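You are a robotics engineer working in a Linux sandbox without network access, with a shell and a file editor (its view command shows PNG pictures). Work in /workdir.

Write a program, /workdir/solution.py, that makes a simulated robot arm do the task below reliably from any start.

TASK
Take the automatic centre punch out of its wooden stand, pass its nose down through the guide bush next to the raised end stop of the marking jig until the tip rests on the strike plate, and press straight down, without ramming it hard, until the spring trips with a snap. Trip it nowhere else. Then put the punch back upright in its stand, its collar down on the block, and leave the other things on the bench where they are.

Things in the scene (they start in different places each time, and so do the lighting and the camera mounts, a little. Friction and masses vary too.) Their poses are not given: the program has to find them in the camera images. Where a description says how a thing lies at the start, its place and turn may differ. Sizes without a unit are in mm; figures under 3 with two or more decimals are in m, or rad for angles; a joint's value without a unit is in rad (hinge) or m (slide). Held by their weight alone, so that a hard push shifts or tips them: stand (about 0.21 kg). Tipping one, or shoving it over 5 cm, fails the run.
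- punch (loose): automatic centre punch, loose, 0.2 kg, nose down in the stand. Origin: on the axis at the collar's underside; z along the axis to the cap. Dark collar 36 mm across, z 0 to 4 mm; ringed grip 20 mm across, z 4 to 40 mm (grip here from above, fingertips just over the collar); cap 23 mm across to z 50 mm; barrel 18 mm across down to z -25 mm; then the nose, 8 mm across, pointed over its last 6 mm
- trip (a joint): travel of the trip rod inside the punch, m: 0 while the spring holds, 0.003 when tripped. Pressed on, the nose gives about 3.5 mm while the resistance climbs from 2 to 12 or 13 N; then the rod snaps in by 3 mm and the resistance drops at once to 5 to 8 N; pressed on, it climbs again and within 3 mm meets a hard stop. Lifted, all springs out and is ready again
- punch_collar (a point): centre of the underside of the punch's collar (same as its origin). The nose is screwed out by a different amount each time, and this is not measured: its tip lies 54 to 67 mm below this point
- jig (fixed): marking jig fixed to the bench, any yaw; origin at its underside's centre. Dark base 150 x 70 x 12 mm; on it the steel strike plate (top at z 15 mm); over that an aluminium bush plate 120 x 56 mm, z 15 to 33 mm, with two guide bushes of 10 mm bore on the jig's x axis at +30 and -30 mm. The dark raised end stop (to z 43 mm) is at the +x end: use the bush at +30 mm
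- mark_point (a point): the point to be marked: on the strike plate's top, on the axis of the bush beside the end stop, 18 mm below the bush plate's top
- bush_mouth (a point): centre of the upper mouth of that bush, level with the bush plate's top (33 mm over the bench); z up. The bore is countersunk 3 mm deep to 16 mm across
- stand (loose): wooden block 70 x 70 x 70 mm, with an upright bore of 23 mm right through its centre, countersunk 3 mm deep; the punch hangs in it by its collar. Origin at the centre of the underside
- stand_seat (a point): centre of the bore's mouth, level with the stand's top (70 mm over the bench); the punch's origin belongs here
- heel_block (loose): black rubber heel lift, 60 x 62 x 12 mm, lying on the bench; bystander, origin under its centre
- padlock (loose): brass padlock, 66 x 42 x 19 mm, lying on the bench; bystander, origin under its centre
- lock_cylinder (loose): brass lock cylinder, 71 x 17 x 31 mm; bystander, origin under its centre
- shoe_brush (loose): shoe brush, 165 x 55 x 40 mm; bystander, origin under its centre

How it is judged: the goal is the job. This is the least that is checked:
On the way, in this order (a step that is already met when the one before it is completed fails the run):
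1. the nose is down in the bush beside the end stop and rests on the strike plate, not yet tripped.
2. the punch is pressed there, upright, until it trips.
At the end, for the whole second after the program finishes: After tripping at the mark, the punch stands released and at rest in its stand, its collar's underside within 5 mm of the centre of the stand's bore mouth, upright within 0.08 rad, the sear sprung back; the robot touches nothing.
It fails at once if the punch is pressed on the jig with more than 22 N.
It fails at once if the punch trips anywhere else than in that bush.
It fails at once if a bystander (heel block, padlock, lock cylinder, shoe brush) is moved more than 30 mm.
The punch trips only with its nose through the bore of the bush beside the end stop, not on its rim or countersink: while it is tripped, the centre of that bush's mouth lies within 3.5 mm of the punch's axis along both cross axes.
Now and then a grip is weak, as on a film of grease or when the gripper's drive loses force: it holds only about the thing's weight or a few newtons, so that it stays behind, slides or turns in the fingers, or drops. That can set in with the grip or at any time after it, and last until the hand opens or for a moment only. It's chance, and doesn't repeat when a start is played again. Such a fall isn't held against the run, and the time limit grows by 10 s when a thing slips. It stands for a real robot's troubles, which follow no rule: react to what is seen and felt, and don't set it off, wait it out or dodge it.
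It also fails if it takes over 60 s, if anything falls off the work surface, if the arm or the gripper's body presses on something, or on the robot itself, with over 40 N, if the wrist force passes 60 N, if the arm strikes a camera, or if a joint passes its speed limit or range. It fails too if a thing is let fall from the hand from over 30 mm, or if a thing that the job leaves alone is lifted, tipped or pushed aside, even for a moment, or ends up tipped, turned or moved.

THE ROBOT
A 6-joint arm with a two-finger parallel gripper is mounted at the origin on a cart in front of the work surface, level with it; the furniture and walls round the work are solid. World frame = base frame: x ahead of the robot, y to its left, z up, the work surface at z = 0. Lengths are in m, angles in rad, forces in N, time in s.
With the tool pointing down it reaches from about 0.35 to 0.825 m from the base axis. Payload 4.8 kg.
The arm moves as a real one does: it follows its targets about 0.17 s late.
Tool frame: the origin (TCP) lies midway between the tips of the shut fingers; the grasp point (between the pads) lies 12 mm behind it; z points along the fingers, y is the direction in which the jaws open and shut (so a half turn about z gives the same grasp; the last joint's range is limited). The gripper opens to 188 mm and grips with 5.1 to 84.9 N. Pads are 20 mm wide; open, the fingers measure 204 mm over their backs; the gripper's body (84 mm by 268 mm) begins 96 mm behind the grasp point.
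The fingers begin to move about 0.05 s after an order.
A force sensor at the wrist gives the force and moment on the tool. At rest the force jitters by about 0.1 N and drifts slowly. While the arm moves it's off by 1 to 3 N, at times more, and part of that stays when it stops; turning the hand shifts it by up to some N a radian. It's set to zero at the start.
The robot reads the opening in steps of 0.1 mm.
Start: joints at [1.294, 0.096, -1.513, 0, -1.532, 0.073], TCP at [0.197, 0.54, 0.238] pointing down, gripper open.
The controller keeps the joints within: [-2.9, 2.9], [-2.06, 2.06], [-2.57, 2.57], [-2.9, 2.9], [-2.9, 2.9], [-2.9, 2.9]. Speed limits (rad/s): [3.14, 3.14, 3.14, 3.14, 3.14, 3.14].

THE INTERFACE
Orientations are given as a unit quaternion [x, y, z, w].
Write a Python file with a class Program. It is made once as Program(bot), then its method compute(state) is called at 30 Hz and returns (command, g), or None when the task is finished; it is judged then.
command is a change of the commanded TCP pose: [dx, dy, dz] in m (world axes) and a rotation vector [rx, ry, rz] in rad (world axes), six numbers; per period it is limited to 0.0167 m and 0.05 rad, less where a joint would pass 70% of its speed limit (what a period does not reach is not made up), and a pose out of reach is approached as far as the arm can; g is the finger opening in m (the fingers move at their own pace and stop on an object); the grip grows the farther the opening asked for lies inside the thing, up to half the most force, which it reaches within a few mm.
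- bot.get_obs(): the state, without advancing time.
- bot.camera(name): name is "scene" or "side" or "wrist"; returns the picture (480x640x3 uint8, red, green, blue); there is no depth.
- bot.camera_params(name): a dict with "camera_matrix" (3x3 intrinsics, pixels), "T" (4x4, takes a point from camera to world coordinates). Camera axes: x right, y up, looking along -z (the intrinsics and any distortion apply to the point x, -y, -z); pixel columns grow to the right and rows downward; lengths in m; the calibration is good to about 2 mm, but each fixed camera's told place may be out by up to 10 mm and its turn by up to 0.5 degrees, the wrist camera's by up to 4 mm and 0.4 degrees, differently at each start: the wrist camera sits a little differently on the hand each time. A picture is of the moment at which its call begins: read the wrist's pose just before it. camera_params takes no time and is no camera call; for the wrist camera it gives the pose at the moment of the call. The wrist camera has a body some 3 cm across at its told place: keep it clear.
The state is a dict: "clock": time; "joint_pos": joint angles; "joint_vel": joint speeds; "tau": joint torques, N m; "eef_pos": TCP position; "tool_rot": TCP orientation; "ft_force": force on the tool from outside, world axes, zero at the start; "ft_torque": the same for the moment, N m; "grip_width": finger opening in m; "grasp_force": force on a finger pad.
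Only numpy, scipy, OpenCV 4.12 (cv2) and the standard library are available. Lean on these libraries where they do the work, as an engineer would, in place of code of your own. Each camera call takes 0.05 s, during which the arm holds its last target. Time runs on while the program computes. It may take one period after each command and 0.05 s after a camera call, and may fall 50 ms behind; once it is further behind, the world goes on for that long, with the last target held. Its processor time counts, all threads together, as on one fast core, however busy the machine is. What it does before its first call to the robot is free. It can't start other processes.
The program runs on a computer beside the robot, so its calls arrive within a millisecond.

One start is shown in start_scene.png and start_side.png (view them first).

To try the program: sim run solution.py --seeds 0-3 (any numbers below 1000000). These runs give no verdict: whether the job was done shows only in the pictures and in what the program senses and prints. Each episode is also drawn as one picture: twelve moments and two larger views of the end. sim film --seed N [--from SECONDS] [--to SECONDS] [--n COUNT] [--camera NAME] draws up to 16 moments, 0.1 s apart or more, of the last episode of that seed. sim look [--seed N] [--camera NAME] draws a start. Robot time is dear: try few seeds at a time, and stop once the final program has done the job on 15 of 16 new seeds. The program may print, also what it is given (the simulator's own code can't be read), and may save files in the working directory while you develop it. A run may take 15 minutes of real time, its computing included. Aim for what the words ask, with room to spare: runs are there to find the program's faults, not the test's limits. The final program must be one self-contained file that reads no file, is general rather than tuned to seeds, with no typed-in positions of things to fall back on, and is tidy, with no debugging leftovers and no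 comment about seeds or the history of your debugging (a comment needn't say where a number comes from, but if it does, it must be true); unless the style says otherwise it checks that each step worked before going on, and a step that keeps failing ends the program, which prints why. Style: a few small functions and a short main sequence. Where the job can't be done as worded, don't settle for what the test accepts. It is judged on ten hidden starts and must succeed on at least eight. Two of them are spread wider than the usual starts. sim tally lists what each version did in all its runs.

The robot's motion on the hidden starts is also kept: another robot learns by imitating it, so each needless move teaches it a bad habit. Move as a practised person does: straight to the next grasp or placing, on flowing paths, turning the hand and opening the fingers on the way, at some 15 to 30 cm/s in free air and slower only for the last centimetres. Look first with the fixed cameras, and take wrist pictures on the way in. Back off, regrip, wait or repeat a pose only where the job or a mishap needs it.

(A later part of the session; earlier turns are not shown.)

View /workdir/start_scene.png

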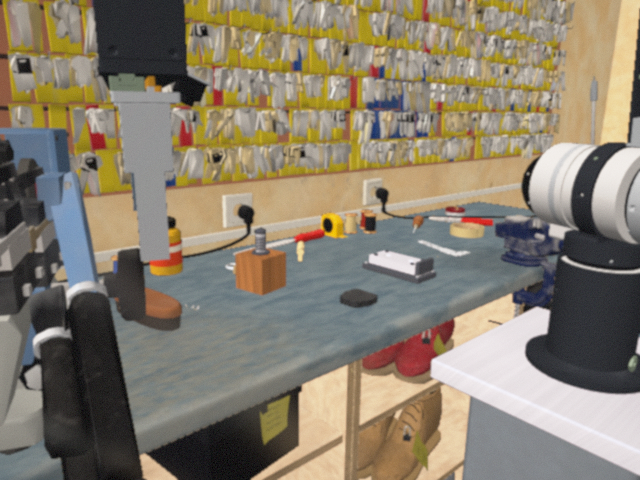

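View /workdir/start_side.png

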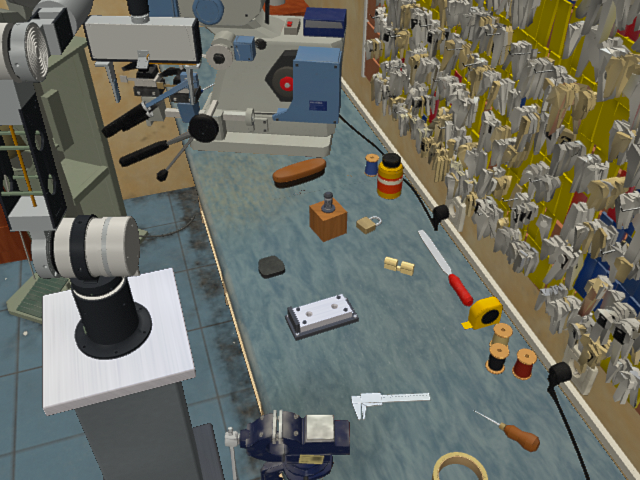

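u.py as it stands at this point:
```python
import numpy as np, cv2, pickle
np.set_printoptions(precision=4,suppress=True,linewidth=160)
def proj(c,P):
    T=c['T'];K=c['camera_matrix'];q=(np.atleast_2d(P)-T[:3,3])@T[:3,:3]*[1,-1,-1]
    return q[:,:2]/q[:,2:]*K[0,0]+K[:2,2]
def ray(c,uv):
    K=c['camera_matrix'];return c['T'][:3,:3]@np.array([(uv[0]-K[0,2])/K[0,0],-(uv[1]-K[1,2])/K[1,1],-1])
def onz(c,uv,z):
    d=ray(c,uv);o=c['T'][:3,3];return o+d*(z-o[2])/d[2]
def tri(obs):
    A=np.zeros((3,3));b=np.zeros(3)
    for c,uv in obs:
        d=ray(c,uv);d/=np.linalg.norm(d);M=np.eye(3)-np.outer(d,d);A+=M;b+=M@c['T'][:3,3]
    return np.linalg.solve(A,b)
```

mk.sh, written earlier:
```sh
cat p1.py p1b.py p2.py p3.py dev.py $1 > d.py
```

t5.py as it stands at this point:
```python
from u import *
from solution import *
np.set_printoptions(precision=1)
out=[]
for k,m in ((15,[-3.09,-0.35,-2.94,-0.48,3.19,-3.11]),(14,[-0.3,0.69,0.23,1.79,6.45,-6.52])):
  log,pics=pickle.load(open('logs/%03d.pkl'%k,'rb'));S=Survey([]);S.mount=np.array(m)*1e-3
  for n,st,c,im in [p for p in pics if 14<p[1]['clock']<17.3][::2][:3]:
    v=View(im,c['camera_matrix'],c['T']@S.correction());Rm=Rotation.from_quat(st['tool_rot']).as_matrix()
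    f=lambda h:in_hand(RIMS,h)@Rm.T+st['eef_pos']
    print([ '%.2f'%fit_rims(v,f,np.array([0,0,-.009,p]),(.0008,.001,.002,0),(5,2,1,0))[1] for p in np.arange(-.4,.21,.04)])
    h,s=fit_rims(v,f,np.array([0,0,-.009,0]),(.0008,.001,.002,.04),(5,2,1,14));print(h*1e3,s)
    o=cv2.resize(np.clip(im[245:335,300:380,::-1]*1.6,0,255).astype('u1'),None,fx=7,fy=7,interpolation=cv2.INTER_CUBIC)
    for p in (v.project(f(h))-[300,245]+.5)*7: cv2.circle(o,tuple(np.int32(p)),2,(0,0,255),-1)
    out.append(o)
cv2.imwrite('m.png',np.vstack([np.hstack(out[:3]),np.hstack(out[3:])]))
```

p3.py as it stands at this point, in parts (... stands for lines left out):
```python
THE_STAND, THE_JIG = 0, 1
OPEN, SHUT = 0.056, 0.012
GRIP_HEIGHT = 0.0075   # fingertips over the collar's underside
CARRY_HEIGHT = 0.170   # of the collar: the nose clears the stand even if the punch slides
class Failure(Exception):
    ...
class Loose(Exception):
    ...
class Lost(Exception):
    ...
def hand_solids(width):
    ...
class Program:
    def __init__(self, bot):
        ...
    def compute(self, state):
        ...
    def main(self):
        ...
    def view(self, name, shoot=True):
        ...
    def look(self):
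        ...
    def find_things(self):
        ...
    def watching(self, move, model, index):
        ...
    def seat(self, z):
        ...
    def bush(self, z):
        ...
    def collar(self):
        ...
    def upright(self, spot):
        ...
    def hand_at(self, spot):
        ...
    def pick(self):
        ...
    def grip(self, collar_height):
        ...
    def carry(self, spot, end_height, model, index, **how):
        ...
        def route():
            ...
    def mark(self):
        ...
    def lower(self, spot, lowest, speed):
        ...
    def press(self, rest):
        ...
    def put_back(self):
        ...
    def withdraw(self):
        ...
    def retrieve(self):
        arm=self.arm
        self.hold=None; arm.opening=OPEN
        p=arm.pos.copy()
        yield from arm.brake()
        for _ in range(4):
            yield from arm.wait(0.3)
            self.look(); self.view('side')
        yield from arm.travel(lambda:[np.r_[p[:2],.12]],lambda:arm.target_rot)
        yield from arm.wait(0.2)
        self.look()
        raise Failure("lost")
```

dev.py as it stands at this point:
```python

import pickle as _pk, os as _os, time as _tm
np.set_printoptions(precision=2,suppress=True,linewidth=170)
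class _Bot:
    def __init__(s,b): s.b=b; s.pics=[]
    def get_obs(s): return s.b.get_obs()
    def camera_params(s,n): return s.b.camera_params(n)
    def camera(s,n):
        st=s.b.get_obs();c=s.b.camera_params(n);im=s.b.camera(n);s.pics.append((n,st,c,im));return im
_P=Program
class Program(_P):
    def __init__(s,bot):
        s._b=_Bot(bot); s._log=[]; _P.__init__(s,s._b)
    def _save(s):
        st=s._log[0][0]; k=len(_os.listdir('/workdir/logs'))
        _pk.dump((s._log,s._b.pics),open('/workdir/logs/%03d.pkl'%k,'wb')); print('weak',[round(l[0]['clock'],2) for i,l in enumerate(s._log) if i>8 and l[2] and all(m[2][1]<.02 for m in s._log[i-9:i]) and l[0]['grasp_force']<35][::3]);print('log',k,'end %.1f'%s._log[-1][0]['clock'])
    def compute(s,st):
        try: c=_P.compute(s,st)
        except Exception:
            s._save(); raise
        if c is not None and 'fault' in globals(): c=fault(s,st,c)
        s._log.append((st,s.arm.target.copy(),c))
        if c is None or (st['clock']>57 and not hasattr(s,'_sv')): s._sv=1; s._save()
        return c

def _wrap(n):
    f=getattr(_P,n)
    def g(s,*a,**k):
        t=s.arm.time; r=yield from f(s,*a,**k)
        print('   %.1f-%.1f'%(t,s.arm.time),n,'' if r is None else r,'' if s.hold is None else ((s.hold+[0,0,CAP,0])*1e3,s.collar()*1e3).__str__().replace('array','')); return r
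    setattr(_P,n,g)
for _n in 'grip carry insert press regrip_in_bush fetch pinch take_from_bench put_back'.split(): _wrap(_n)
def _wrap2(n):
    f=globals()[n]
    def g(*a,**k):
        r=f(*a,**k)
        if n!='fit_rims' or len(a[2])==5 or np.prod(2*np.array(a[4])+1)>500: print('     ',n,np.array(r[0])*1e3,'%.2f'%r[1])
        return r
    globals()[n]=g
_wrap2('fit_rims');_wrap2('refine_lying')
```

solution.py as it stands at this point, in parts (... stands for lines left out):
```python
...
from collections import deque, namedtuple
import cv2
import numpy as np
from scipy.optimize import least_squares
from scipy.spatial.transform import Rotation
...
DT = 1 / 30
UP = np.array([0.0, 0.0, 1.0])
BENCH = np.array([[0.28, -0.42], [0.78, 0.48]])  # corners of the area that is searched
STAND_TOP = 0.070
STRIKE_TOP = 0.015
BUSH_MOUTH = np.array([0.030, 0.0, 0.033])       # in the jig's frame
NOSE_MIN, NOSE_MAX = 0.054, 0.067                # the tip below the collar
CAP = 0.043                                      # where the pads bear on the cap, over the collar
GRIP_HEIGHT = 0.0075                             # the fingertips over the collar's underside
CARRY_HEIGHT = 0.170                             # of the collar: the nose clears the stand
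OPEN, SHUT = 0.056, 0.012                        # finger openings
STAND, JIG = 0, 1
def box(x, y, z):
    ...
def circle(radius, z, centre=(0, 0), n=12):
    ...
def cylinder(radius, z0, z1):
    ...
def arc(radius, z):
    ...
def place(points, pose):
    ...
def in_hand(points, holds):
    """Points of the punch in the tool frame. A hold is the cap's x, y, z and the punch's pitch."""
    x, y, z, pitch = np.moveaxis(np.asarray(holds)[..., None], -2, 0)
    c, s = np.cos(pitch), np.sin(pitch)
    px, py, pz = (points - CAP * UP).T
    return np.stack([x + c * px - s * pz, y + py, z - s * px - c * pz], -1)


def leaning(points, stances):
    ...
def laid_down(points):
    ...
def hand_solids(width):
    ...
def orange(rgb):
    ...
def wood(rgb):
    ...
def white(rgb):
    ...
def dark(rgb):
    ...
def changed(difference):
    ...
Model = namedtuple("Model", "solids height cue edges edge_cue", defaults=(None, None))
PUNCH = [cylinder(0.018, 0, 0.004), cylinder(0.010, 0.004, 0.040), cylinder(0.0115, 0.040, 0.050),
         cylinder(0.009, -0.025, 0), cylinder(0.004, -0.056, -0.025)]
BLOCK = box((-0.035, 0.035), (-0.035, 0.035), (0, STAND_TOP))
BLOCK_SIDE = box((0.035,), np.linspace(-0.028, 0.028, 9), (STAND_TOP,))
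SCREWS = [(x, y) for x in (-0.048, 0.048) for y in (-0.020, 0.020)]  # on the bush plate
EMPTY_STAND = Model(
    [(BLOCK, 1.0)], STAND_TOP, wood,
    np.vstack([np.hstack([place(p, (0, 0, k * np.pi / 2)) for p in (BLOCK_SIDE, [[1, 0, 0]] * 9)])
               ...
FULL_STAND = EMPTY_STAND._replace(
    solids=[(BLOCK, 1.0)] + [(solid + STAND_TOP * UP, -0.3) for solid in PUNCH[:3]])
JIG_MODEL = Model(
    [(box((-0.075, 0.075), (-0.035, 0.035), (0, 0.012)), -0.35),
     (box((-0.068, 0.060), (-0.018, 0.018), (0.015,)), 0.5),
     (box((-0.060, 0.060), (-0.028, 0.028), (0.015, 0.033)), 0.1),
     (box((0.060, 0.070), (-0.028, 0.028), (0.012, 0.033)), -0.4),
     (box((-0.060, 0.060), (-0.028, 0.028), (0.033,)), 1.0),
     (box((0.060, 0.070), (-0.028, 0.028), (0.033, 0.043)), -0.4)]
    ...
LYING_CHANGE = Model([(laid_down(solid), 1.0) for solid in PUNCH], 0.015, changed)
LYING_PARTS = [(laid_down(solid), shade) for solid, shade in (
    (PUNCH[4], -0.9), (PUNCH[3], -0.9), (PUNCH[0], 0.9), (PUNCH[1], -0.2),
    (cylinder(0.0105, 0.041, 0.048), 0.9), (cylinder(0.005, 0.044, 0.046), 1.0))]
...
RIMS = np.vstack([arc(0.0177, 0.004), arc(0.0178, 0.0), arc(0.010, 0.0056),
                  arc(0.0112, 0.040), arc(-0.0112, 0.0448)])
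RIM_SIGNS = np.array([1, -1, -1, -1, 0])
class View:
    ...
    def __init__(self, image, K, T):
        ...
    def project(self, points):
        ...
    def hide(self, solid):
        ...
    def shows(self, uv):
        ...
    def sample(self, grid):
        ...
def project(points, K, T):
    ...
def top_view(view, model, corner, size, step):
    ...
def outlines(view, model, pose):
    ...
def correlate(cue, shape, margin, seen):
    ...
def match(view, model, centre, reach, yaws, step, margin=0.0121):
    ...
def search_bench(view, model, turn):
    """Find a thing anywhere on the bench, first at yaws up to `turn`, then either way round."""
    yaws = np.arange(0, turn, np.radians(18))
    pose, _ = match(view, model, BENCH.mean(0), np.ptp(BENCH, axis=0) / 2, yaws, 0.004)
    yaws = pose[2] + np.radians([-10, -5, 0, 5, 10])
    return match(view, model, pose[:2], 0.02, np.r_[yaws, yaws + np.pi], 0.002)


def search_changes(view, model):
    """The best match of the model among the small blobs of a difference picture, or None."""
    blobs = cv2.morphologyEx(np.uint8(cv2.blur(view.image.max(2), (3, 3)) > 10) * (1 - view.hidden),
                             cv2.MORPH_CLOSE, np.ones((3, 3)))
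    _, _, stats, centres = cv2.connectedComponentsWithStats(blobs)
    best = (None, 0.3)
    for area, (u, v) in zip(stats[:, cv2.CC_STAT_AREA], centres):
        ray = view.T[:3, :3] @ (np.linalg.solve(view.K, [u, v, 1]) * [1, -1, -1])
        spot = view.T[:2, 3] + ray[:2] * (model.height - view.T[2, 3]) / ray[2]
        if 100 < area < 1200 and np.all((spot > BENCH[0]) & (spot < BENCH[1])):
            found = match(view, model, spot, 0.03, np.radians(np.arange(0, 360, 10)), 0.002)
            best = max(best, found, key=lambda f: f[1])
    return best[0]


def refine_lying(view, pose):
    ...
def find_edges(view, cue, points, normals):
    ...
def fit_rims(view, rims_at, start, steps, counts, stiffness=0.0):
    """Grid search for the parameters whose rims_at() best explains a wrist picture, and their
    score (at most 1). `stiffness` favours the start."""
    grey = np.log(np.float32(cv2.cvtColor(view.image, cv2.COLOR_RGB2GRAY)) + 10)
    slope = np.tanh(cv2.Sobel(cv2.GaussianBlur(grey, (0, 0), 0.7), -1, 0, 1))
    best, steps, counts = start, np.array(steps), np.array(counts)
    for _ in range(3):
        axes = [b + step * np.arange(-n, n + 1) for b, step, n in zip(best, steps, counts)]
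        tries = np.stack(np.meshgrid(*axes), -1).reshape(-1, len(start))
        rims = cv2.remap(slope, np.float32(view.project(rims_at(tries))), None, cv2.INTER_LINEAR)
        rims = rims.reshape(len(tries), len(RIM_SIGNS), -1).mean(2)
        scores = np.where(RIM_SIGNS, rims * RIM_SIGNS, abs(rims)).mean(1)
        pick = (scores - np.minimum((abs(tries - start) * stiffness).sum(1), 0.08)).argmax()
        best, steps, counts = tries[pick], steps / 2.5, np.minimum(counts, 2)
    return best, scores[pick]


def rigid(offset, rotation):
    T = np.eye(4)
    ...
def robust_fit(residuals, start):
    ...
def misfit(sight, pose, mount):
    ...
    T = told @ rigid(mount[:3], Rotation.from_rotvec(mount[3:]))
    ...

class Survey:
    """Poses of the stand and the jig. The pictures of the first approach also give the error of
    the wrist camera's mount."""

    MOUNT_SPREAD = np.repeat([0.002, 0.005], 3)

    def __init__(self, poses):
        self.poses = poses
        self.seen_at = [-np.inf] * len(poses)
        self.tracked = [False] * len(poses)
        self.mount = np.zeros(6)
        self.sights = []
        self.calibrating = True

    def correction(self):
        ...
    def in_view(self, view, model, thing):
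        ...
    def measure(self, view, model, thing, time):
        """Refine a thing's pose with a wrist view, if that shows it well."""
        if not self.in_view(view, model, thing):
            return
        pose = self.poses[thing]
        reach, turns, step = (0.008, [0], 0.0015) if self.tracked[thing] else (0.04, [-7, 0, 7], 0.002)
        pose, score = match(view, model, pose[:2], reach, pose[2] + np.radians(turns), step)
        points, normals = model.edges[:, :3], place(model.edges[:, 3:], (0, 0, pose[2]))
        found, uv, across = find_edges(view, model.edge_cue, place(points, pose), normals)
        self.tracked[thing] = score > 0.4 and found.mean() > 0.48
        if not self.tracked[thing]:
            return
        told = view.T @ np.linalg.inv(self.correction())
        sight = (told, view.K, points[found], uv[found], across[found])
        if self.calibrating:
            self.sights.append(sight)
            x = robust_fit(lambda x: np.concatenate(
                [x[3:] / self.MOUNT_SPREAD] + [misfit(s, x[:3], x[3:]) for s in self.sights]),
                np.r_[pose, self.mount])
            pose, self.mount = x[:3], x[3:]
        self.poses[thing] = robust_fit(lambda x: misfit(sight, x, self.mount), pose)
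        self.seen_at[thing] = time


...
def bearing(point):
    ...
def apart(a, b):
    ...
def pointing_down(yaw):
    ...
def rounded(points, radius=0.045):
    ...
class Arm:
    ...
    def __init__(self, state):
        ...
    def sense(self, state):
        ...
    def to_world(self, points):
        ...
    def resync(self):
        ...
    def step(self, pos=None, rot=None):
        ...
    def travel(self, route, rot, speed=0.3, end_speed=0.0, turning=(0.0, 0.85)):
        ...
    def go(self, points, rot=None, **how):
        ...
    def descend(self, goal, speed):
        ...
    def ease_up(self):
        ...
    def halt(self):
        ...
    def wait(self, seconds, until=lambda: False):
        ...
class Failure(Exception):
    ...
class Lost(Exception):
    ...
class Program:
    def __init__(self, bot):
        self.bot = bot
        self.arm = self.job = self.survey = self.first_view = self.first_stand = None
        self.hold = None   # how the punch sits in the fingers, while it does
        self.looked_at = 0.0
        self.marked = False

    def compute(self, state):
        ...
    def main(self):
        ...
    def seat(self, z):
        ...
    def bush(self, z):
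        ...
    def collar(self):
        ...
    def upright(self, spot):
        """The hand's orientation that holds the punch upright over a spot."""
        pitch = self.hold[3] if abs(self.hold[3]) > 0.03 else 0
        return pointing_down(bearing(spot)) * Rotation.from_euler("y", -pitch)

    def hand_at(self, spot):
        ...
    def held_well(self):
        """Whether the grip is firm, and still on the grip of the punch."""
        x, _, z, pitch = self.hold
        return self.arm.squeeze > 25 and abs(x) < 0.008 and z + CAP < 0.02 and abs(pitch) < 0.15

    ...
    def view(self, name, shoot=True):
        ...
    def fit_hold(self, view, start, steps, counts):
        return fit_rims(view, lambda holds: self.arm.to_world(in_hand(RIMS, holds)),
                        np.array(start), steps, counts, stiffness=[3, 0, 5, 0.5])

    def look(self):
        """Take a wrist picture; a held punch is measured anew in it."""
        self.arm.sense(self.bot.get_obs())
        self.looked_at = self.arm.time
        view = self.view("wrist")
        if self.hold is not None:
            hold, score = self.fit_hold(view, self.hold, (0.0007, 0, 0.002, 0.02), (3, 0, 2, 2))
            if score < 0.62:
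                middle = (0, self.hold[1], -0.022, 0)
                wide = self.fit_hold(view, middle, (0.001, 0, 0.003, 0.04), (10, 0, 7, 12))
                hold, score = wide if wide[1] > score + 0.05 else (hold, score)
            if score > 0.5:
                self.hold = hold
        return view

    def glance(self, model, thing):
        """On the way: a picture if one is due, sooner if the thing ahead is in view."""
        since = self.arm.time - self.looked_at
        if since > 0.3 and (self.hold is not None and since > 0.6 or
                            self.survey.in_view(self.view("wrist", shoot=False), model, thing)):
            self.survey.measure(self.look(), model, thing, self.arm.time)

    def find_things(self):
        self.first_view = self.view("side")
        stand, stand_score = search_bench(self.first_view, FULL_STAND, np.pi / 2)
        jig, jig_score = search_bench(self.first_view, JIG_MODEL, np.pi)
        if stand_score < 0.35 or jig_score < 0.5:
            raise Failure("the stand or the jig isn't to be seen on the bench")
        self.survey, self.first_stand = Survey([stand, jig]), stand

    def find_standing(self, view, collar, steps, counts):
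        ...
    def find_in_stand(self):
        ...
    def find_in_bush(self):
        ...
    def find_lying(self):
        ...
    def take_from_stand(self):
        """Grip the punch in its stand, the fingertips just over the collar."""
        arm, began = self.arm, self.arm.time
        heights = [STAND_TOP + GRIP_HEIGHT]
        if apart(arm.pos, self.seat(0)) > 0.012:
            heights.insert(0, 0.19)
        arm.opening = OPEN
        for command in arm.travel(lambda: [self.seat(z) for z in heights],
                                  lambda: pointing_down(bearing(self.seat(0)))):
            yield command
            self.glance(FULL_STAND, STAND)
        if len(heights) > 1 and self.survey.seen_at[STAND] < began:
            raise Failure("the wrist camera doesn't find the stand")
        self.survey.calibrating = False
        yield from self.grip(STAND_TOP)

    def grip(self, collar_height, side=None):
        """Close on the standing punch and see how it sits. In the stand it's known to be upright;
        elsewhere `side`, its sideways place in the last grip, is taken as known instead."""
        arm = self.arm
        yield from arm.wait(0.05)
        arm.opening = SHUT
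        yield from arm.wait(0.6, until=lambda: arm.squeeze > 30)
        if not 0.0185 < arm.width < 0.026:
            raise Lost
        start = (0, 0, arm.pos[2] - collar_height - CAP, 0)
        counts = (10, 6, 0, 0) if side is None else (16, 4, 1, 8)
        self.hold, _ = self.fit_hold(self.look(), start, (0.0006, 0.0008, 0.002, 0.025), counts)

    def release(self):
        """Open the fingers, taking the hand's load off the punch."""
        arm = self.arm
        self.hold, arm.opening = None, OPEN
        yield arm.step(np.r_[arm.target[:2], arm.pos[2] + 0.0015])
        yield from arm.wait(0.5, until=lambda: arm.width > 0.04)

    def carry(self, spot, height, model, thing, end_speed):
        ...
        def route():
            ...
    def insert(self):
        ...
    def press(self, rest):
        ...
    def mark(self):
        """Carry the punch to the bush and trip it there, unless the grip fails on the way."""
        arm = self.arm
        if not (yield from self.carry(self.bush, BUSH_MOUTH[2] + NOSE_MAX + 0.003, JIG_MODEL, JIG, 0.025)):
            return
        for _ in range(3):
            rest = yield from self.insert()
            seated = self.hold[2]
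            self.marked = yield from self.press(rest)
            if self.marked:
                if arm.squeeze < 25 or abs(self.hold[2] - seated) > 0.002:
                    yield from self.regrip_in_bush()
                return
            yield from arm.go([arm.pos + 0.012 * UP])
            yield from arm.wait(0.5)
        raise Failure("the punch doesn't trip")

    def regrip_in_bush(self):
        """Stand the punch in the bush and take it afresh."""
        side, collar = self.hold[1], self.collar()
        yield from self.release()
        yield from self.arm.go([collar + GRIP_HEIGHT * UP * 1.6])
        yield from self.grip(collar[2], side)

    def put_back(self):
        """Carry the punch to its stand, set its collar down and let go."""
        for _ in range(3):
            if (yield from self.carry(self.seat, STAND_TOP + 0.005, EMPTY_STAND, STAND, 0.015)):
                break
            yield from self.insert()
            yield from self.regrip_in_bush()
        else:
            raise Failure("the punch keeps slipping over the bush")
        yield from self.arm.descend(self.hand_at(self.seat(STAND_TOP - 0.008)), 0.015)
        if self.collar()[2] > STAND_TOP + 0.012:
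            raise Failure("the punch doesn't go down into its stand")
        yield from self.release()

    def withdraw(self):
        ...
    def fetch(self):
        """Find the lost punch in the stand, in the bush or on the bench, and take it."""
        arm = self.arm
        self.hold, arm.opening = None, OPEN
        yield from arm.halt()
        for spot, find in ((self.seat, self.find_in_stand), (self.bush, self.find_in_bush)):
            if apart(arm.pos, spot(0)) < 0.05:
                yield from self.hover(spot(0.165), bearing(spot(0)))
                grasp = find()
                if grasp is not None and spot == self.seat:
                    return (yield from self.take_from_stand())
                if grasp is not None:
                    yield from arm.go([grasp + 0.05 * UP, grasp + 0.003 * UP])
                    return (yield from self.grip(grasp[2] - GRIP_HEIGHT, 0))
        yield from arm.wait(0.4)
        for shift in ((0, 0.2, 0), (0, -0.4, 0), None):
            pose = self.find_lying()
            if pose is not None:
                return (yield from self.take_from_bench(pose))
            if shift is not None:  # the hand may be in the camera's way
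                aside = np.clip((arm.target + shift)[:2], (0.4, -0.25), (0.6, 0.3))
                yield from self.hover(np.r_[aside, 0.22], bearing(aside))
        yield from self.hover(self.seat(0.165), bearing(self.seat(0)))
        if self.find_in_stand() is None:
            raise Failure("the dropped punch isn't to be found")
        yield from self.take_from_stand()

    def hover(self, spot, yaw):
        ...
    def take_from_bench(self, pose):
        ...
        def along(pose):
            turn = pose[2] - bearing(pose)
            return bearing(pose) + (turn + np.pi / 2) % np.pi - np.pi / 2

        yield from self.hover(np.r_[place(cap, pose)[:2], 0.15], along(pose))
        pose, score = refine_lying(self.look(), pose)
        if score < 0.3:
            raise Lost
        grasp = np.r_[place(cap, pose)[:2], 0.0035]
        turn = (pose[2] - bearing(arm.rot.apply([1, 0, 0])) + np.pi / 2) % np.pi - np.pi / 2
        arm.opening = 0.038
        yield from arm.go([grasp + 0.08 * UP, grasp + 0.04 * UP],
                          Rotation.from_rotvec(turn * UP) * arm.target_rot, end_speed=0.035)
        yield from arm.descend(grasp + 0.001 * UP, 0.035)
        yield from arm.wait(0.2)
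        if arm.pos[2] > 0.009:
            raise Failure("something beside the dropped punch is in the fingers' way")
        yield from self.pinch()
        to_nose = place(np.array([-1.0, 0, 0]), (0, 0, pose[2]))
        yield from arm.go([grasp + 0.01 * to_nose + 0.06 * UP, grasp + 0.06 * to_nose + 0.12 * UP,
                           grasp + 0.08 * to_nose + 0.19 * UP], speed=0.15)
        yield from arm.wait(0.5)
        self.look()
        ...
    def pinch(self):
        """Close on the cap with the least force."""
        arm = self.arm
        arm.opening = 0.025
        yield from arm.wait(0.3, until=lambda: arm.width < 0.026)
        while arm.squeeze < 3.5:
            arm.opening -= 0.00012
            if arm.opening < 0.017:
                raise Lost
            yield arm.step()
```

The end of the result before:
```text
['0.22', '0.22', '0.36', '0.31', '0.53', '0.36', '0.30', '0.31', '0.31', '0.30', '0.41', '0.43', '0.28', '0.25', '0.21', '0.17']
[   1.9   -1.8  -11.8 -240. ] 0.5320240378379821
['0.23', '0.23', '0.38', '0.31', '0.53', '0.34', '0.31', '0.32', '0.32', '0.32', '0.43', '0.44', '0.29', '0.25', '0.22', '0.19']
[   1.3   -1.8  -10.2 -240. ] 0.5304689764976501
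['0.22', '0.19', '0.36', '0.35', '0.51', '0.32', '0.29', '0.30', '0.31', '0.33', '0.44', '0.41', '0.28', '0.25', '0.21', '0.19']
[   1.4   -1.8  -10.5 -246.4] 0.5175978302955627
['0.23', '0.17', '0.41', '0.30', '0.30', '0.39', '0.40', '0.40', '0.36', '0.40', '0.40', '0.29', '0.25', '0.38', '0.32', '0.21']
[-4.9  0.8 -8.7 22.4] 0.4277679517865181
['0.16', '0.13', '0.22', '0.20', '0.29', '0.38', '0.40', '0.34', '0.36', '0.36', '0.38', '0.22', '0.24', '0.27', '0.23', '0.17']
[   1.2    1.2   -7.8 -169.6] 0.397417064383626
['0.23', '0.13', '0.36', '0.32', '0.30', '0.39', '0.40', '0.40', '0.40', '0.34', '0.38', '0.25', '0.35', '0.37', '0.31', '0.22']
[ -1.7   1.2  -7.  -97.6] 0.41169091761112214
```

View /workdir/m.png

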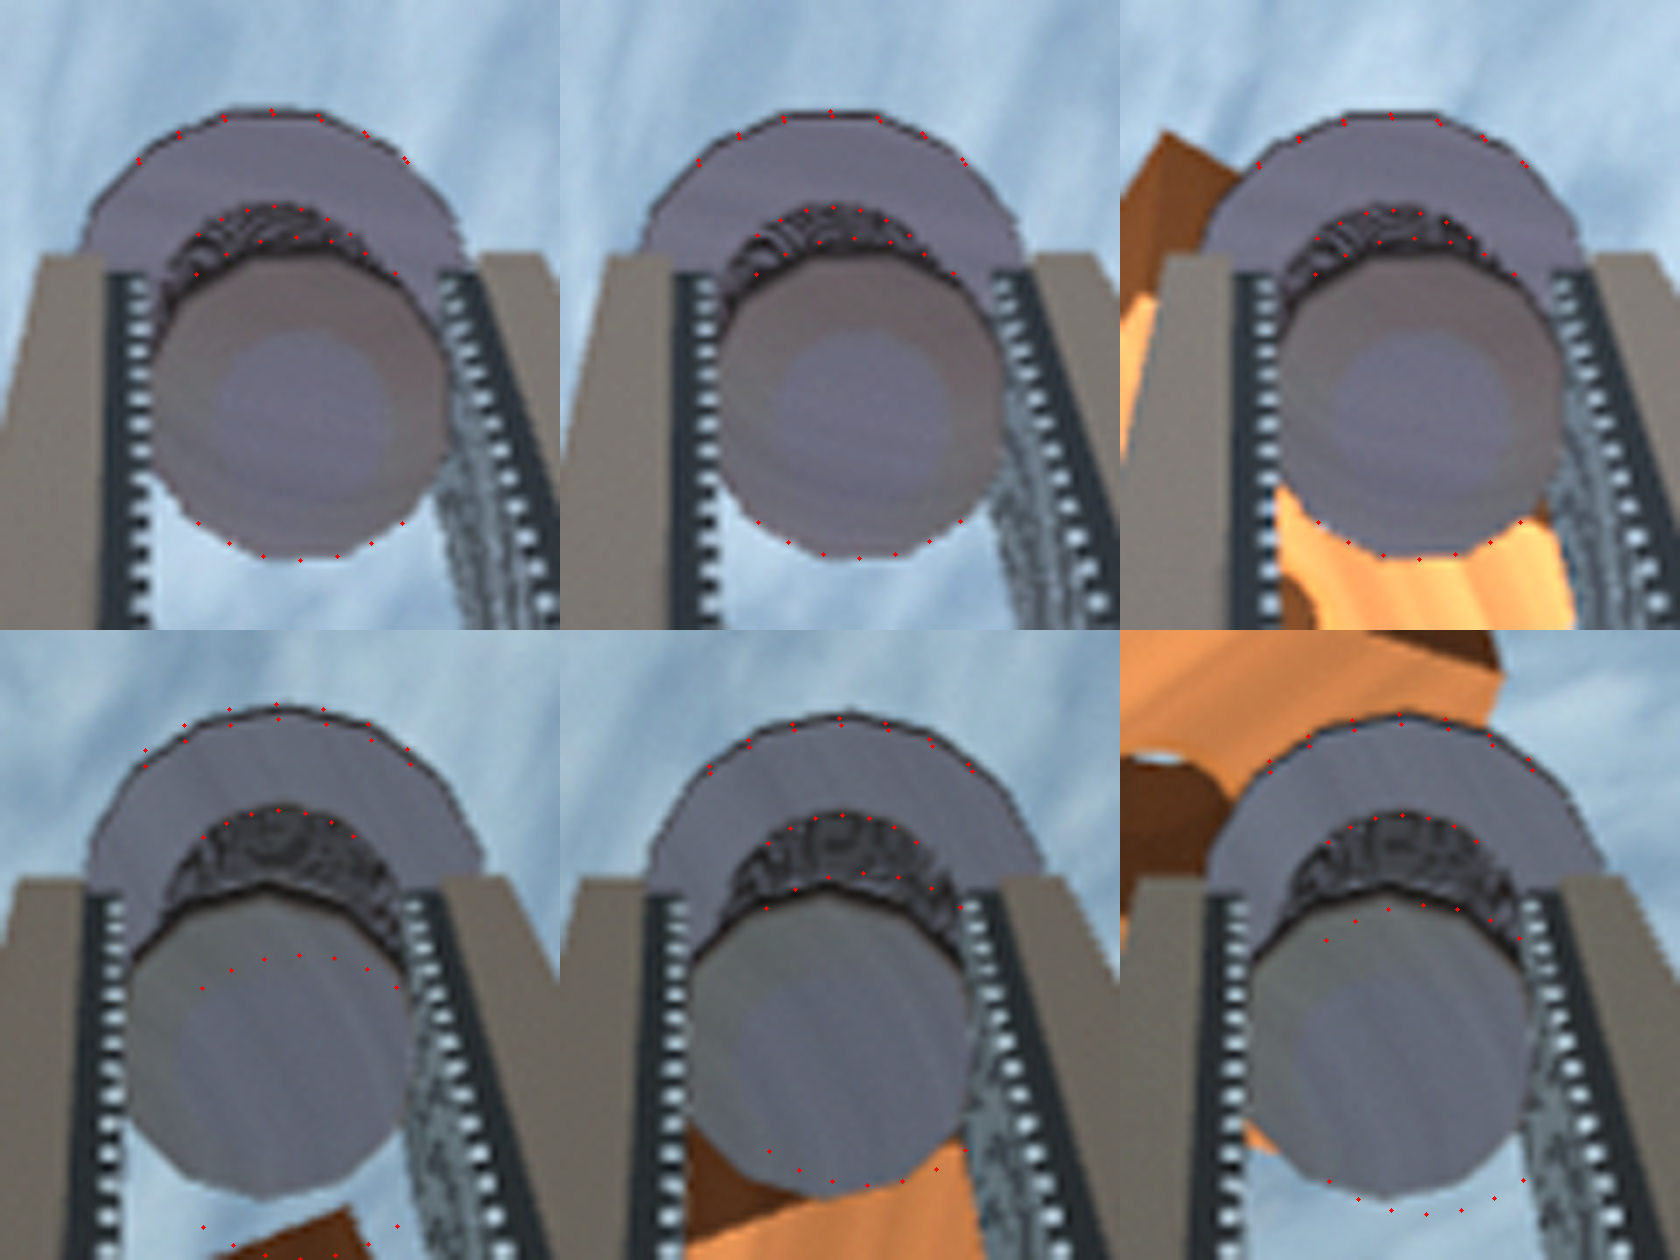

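```bash
cd /workdir; python3 - <<'E'
s=open('solution.py').read()
s=s.replace('''A hold is the cap's x, y, z and the punch's pitch."""
    x, y, z, pitch = np''','''A hold is the cap's x, y, z and the punch's pitch
    and (small) roll."""
    x, y, z, pitch, roll = np''').replace("y + py, z - s * px - c * pz]","y + py - roll * pz, z - s * px - c * pz - roll * py]")
s=s.replace("""        rims = cv2.remap(slope, np.float32(view.project(rims_at(tries))), None, cv2.INTER_LINEAR)
        rims = rims.reshape(len(tries), len(RIM_SIGNS), -1).mean(2)
""","""        uv = np.float32(view.project(rims_at(tries))).reshape(len(tries), len(RIM_SIGNS), -1, 2)
        uv[:, 0, :, 1] = np.maximum(uv[:, 0, :, 1], uv[:, 1, :, 1] + 1.3)  # blur keeps them apart
        rims = cv2.remap(slope, uv.reshape(len(tries), -1, 2), None, cv2.INTER_LINEAR)
        rims = rims.reshape(uv.shape[:3]).mean(2)
""")
open('solution.py','w').write(s)
s=open('t5.py').read()
s=s.replace("np.array([0,0,-.009,p]),(.0008,.001,.002,0),(5,2,1,0)","np.array([0,Y,-.009,p,0]),(.0008,0,.002,0,.03),(5,0,1,0,3)").replace("np.array([0,0,-.009,0]),(.0008,.001,.002,.04),(5,2,1,14)","np.array([0,Y,-.009,0,0]),(.0007,0,.002,.03,.04),(6,0,1,16,3)").replace("S=Survey([]);","S=Survey([]);Y={15:-.0016,14:-.0017}[k];")
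open('t5.py','w').write(s)
E
python3 t5.py
```

View /workdir/m.png

```text
['0.22', '0.28', '0.39', '0.39', '0.61', '0.36', '0.32', '0.31', '0.31', '0.38', '0.42', '0.43', '0.31', '0.26', '0.22', '0.19']
[   1.1   -1.6   -9.8 -235.2   -6.4] 0.6111871212720871
['0.22', '0.29', '0.42', '0.40', '0.62', '0.37', '0.30', '0.31', '0.32', '0.37', '0.43', '0.43', '0.30', '0.26', '0.22', '0.19']
[   1.1   -1.6   -9.8 -240.    -9.6] 0.6180362582206727
['0.19', '0.27', '0.41', '0.41', '0.60', '0.35', '0.30', '0.30', '0.31', '0.38', '0.44', '0.41', '0.30', '0.25', '0.21', '0.18']
[   0.9   -1.6   -9.  -244.8   -6.4] 0.6011444943025708
['0.31', '0.29', '0.38', '0.32', '0.32', '0.38', '0.53', '0.61', '0.35', '0.46', '0.44', '0.33', '0.32', '0.37', '0.37', '0.19']
[   0.3   -1.7   -7.3 -132.    80. ] 0.6554001212120056
['0.19', '0.14', '0.20', '0.20', '0.43', '0.36', '0.48', '0.31', '0.32', '0.40', '0.39', '0.22', '0.25', '0.31', '0.28', '0.16']
[   1.5   -1.7  -10.5 -154.8   73.6] 0.5046843588352203
['0.24', '0.29', '0.35', '0.33', '0.43', '0.39', '0.62', '0.49', '0.35', '0.39', '0.37', '0.35', '0.37', '0.40', '0.32', '0.22']
[   1.    -1.7   -9.  -150.    73.6] 0.6451263666152954
```

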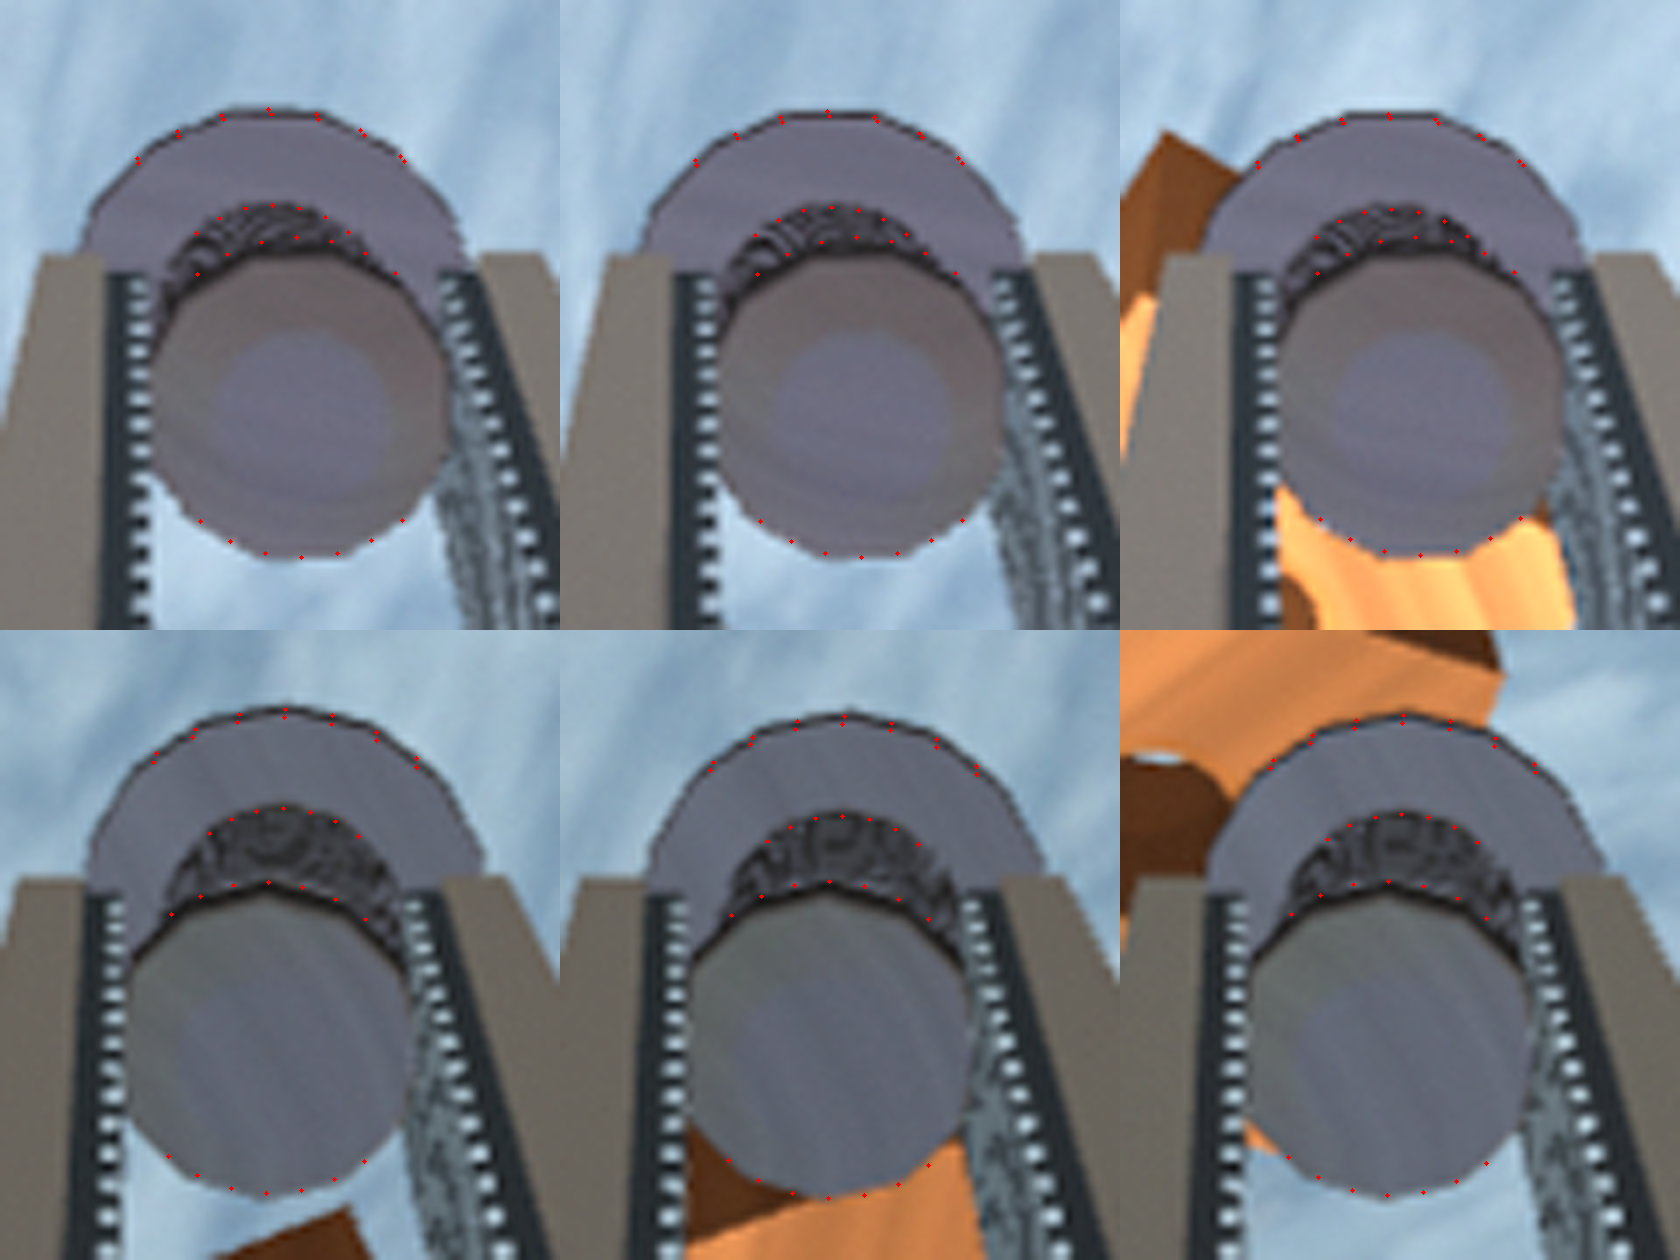

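```bash
cd /workdir; python3 - <<'E'
s=open('solution.py').read()
def rep(a,b):
    global s
    assert s.count(a)==1,a
    s=s.replace(a,b)
rep('''        pitch = self.hold[3] if abs(self.hold[3]) > 0.03 else 0
        return pointing_down(bearing(spot)) * Rotation.from_euler("y", -pitch)''','''        pitch, roll = np.where(abs(self.hold[3:]) > 0.03, self.hold[3:], 0)
        return pointing_down(bearing(spot)) * Rotation.from_euler("yx", [-pitch, roll])''')
rep("x, _, z, pitch = self.hold","x, _, z, pitch, _ = self.hold")
rep("stiffness=[3, 0, 5, 0.5]","stiffness=[3, 0, 5, 0.5, 0.3]")
rep('''            hold, score = self.fit_hold(view, self.hold, (0.0007, 0, 0.002, 0.02), (3, 0, 2, 2))
            if score < 0.62:
                middle = (0, self.hold[1], -0.022, 0)
                wide = self.fit_hold(view, middle, (0.001, 0, 0.003, 0.04), (10, 0, 7, 12))
                hold, score = wide if wide[1] > score + 0.05 else (hold, score)
            if score > 0.5:
                self.hold = hold
''','''            hold, score = self.fit_hold(view, self.hold, (0.0007, 0, 0.002, 0.02, 0), (3, 0, 2, 2, 0))
            if score < 0.75 * self.clarity:  # it has slid or turned
                middle = (0, self.hold[1], -0.022, 0, self.hold[4])
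                wide = self.fit_hold(view, middle, (0.001, 0, 0.003, 0.04, 0), (10, 0, 7, 12, 0))
                hold, score = wide if wide[1] > score + 0.08 else (hold, score)
            if score > max(0.48, 0.6 * self.clarity):
                self.hold = hold
''')
rep('''        self.hold = None   # how the punch sits in the fingers, while it does
''','''        self.hold = None    # how the punch sits in the fingers, while it does
        self.clarity = 0.0  # the score of the hold when it was taken
        self.side = 0.0     # where the wrist camera sees the middle between the fingers
''')
a=s.index("    def grip(self");b=s.index("    def release")
s=s[:a]+'''    def grip(self, collar_height, upright):
        """Close on the standing punch and see how it sits."""
        arm = self.arm
        yield from arm.wait(0.05)
        arm.opening = SHUT
        yield from arm.wait(0.6, until=lambda: arm.squeeze > 30)
        if not 0.0185 < arm.width < 0.026:
            raise Lost
        start = (0, self.side, arm.pos[2] - collar_height - CAP, 0, 0)
        counts = (12, 6, 0, 0, 0) if upright else (16, 0, 2, 8, 0)
        self.hold, self.clarity = self.fit_hold(self.look(), start, (0.0006, 0.0008, 0.002, 0.025, 0), counts)
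        self.side = self.hold[1]

'''+s[b:]
rep("self.grip(STAND_TOP)","self.grip(STAND_TOP, upright=True)")
rep("self.grip(grasp[2] - GRIP_HEIGHT, 0)","self.grip(grasp[2] - GRIP_HEIGHT, upright=False)")
a=s.index("    def regrip_in_bush");b=s.index("    def put_back")
s=s[:a]+'''    def regrip_in_bush(self, collar):
        """Let the punch stand in the bush, where its collar comes to rest, and take it afresh."""
        self.hold, self.arm.opening = None, OPEN
        yield from self.arm.go([collar + (GRIP_HEIGHT + 0.002) * UP])
        yield from self.arm.wait(0.5, until=lambda: self.arm.width > 0.05)
        yield from self.grip(collar[2] + 0.001, upright=False)

'''+s[b:]
rep("            seated = self.hold[2]\n","            collar, seated = self.collar(), self.hold[2]\n")
rep("                    yield from self.regrip_in_bush()\n                return","                    yield from self.regrip_in_bush(collar)\n                return")
rep("self.regrip_in_bush()","self.regrip_in_bush(self.collar())")
a=s.index("        yield from arm.wait(0.5)\n        self.look()\n        arm.opening = SHUT");b=s.index("    def pinch")
s=s[:a]+'''        yield from arm.wait(0.3)
        arm.opening = SHUT
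        yield from arm.wait(0.4, until=lambda: arm.squeeze > 30)
        if arm.width < 0.0185:
            raise Lost
        self.hold, self.clarity = self.fit_hold(self.look(), (0, self.side, -0.009, 0, 0),
                                                (0.0007, 0, 0.002, 0.03, 0.04), (6, 0, 1, 16, 3))

'''+s[b:]
rep("arm.opening = 0.025\n        yield from arm.wait(0.3, until=lambda: arm.width < 0.026)","arm.opening = 0.0235\n        yield from arm.wait(0.3, until=lambda: arm.width < 0.0245)")
rep("while arm.squeeze < 3.5:","while arm.squeeze < 2.5:")
rep("arm.opening -= 0.00012","arm.opening -= 0.0001")
# which end of the jig
rep('''    def find_things(self):''','''    def find_things(self):''')
rep("        self.poses[thing] = robust_fit(lambda x: misfit(sight, x, self.mount), pose)\n","""        pose = robust_fit(lambda x: misfit(sight, x, self.mount), pose)
        if thing == JIG:
            self.stop_lead += end_lead(view, pose)
            if self.stop_lead < 0:
                pose, self.stop_lead = pose + [0, 0, np.pi], -self.stop_lead
        self.poses[thing] = pose
""")
rep("    def __init__(self, poses):\n        self.poses = poses\n","    def __init__(self, poses, stop_lead):\n        self.poses = poses\n        self.stop_lead = stop_lead  # evidence that the end stop is at the end assumed\n")
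rep("Survey([stand, jig]), stand","Survey([stand, jig], end_lead(self.first_view, jig)), stand")
rep("def search_changes(",'''def end_lead(view, pose):
    """How much better the jig matches at this pose than turned end for end."""
    this, other = (match(view, JIG_MODEL, pose[:2], 0.009, [pose[2] + turn], 0.0015)[1]
                   for turn in (0, np.pi))
    return this - other


def search_changes(''')
open('solution.py','w').write(s)
s=open('dev.py').read()
s=s.replace("[0,0,CAP,0]","[0,0,CAP,0,0]").replace("len(a[2])==5 or ","").replace("+1)>500","+1) not in (175,)").replace("_wrap2('fit_rims');","""_el=end_lead
def end_lead(*a):
    r=_el(*a); _leads.append(round(r,2)); return r
_leads=[]
_wrap2('fit_rims');""").replace("print('log',k,","print('leads',_leads,'log',k,")
open('dev.py','w').write(s)
E
cat > t6.py <<'E'
from u import *
from solution import *
np.set_printoptions(precision=1)
for k in range(3,11):
  log,pics=pickle.load(open('logs/%03d.pkl'%k,'rb'));r=[]
  last=pics[-1];xy=last[1]['eef_pos'][:2]
  for n,st,c,im in pics:
    if n!='wrist' or np.linalg.norm(st['eef_pos'][:2]-xy)>.02 or st['eef_pos'][2]<.135: continue
    v=View(im,c['camera_matrix'],c['T']);facing=(*xy,bearing(xy))
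    r.append('%s z%.0f %.2f'%('E' if st['grip_width']<.03 else 'F',st['eef_pos'][2]*1e3,fit_rims(v,lambda s:place(leaning(RIMS,s),facing)+.07*UP,np.zeros(5),(.001,.001,.002,0,0),(9,9,1,0,0))[1]))
  print(k,r)
E
python3 t6.py
cat > f2.py <<'E'
def fault(s,st,c):
    t=st['clock'];z=st['eef_pos'][2];d=s.__dict__
    if s.hold is not None and not s.marked and 'a' not in d and z>.082: s.a=t
    if 'a' in d and t<s.a+.2: return c[0],.024
    if s.hold is not None and s.marked and 'b' not in d and z>.09: s.b=t
    if 'b' in d and t<s.b+.2: return c[0],.024
    return c
E
cat > f3.py <<'E'
def fault(s,st,c):
    t=st['clock'];z=st['eef_pos'][2];d=s.__dict__
    if s.hold is not None and not s.marked and 'a' not in d and st['ft_force'][2]>8.7 and z<.09 and t>6: s.a=t
    if c[1]>.03 and 'a' in d: s.a=-99
    if 'a' in d and s.a>0: return c[0],.0223
    if s.hold is not None and s.marked and 'b' not in d and apart(st['eef_pos'],s.seat(0))<.06: s.b=t
    if 'b' in d and t<s.b+.25: return c[0],.024
    return c
E
sh mk.sh f2.py; sim run d.py --seeds 10-11;sh mk.sh f3.py; sim run d.py --seeds 12-13
```

```text
3 ['F z177 0.64', 'E z149 0.26', 'F z143 0.76']
4 ['F z175 0.50', 'E z145 0.24', 'E z167 0.21', 'F z144 0.72']
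5 ['F z149 0.68', 'E z155 0.22', 'F z143 0.46']
6 ['F z142 0.58', 'F z144 0.56']
7 ['F z183 0.58', 'E z182 0.20', 'F z145 0.76']
8 ['F z155 0.63', 'E z174 0.29', 'F z145 0.67']
9 ['F z142 0.59', 'E z153 0.15', 'F z143 0.58']
10 ['F z138 0.73', 'E z160 0.19', 'F z142 0.72']
seed 10: ran (20.45 s, 1.1 s of it while the program computed)
  peaks (forces smoothed over 0.04 s; joint_speed as a share of its limit): {'wrist_N': 12.15, 'joint_speed': 0.23}
  printed:
          fit_rims [ -0.36  -1.73 -37.     0.     0.  ] 0.85
       3.6-3.9 grip  (([-0.36, -1.73,  6.  ,  0.  ,  0.  ]), ([489.13,  54.51,  70.  ]))
          fit_rims [-2.52 -1.73 -1.   -9.6   0.  ] 0.77
       3.9-5.1 carry False (([-2.52, -1.73, 42.  , -9.6 ,  0.  ]), ([488.61,  54.28,  76.81]))
       5.1-5.3 carry True (([-2.52, -1.73, 42.  , -9.6 ,  0.  ]), ([488.95,  53.17,  77.66]))
       5.1-6.2 put_back  
          fit_rims [  0.46  -1.73 -35.96   0.     0.  ] 0.83
       6.8-7.2 grip  (([ 0.46, -1.73,  7.04,  0.  ,  0.  ]), ([489.93,  54.74,  70.  ]))
       7.2-9.6 carry True (([ 0.46, -1.73,  7.04, -1.6 ,  0.  ]), ([ 599.89, -121.12,  111.41]))
       9.6-11.3 insert -2.1237950646116577 (([ 0.46, -1.73,  7.04, -1.6 ,  0.  ]), ([ 598.34, -118.72,   71.8 ]))
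       11.3-12.3 press True (([ 0.23, -1.73,  7.36, -1.6 ,  0.  ]), ([ 598.17, -120.02,   67.98]))
    The punch isn't in the fingers; fetching it.
          fit_rims [   2.32   -0.8     3.   -123.84  170.  ] 0.17
          refine_lying [ 731.26  -43.39 6318.09] 0.54
    Stopped: something beside the dropped punch is in the fingers' way
    weak []
    leads [0.03, 0.06, 0.05, 0.01, 0.01] log 17 end 19.1
seed 11: ran (12.98 s, 0.43 s of it while the program computed)
  peaks (forces smoothed over 0.04 s; joint_speed as a share of its limit): {'wrist_N': 4.51, 'joint_speed': 0.25}
  printed:
    The punch isn't in the fingers; fetching it.
          fit_rims [-4.24  1.76  0.    0.    0.  ] 0.36
          fit_rims [-3.76  1.    0.    0.    0.  ] 0.33
    Stopped: the dropped punch isn't to be found
    weak [3.84, 3.94, 4.04, 4.14]
    leads [0.1] log 16 end 11.6
seed 10 drawn, picture: /workdir/pics/film_21_10.png
seed 11 drawn, picture: /workdir/pics/film_21_11.png
2 run
seed 12: ran (18.76 s, 0.34 s of it while the program computed)
  peaks (forces smoothed over 0.04 s; joint_speed as a share of its limit): {'wrist_N': 23.39, 'joint_speed': 0.19}
  printed:
          fit_rims [ -0.6    0.45 -36.8    0.     0.  ] 0.84
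       3.5-3.8 grip  (([-0.6 ,  0.45,  6.2 ,  0.  ,  0.  ]), ([559.53, 118.71,  70.  ]))
       3.8-6.1 carry True (([-0.43,  0.45,  5.72,  0.  ,  0.  ]), ([486.65, -38.96, 111.04]))
       6.1-7.7 insert -1.5471438676103735 (([-0.94,  0.45,  6.36,  0.  ,  0.  ]), ([485.65, -37.  ,  72.17]))
       7.7-9.8 press True (([-1.72,  0.45,  5.8 ,  0.  ,  0.  ]), ([486.3 , -37.39,  64.84]))
          fit_rims [  5.14   0.45 -35.8  -25.     0.  ] 0.79
       10.2-10.5 grip  (([  5.14,   0.45,   7.2 , -25.  ,   0.  ]), ([487.19, -39.11,  71.96]))
       9.8-10.5 regrip_in_bush  (([  5.14,   0.45,   7.2 , -25.  ,   0.  ]), ([487.19, -39.11,  71.96]))
          fit_rims [ -7.     0.45 -40.   400.     0.  ] 0.28
    The punch isn't in the fingers; fetching it.
          fit_rims [-0.24  1.24  0.    0.    0.  ] 0.63
          fit_rims [  1.44   0.13 -36.72   0.     0.  ] 0.85
       15.1-15.4 grip  (([1.44, 0.13, 6.28, 0.  , 0.  ]), ([560.41, 120.52,  70.  ]))
       12.6-15.4 fetch  (([1.44, 0.13, 6.28, 0.  , 0.  ]), ([560.41, 120.52,  70.  ]))
       15.4-15.6 carry True (([1.44, 0.13, 6.28, 0.  , 0.  ]), ([560.35, 120.92,  70.  ]))
       15.4-16.5 put_back  
          fit_rims [-1.  1.  0.  0.  0.] 0.66
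    Done: the punch tripped at the mark and is back in its stand.
    weak []
    leads [0.11, 0.02, 0.01] log 18 end 17.4
seed 13: ran (22.46 s, 1.09 s of it while the program computed)
  peaks (forces smoothed over 0.04 s; joint_speed as a share of its limit): {'wrist_N': 14.88, 'joint_speed': 0.21}
  printed:
          fit_rims [ -0.74   0.48 -36.73   0.     0.  ] 0.78
       3.4-3.7 grip  (([-0.74,  0.48,  6.27,  0.  ,  0.  ]), ([576.29, 114.18,  70.  ]))
       3.7-6.4 carry True (([-0.69,  0.48,  5.79,  0.  ,  0.  ]), ([ 487.  , -144.27,  108.13]))
       6.4-7.6 insert -1.7388295822167201 (([-0.69,  0.48,  5.79,  0.  ,  0.  ]), ([ 487.77, -143.36,   80.08]))
       7.6-9.7 press True (([-0.74,  0.48,  4.27, -8.  ,  0.  ]), ([ 488.71, -143.6 ,   73.68]))
          fit_rims [  8.9    0.48 -37.11 -79.     0.  ] 0.65
       10.1-10.4 grip  (([  8.9 ,   0.48,   5.89, -79.  ,   0.  ]), ([ 491.57, -143.57,   80.86]))
       9.7-10.4 regrip_in_bush  (([  8.9 ,   0.48,   5.89, -79.  ,   0.  ]), ([ 491.57, -143.57,   80.86]))
          fit_rims [  3.64   0.48 -14.2  460.8    0.  ] 0.24
    The punch isn't in the fingers; fetching it.
          fit_rims [-3.84 -1.32  0.    0.    0.  ] 0.25
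          fit_rims [-3.6 -1.4  0.   0.   0. ] 0.24
    Stopped: the dropped punch isn't to be found
    weak []
    leads [0.06, 0.02, 0.04, 0.04, 0.05] log 19 end 21.1
seed 12 drawn, picture: /workdir/pics/film_23_12.png
seed 13 drawn, picture: /workdir/pics/film_23_13.png
2 run
```

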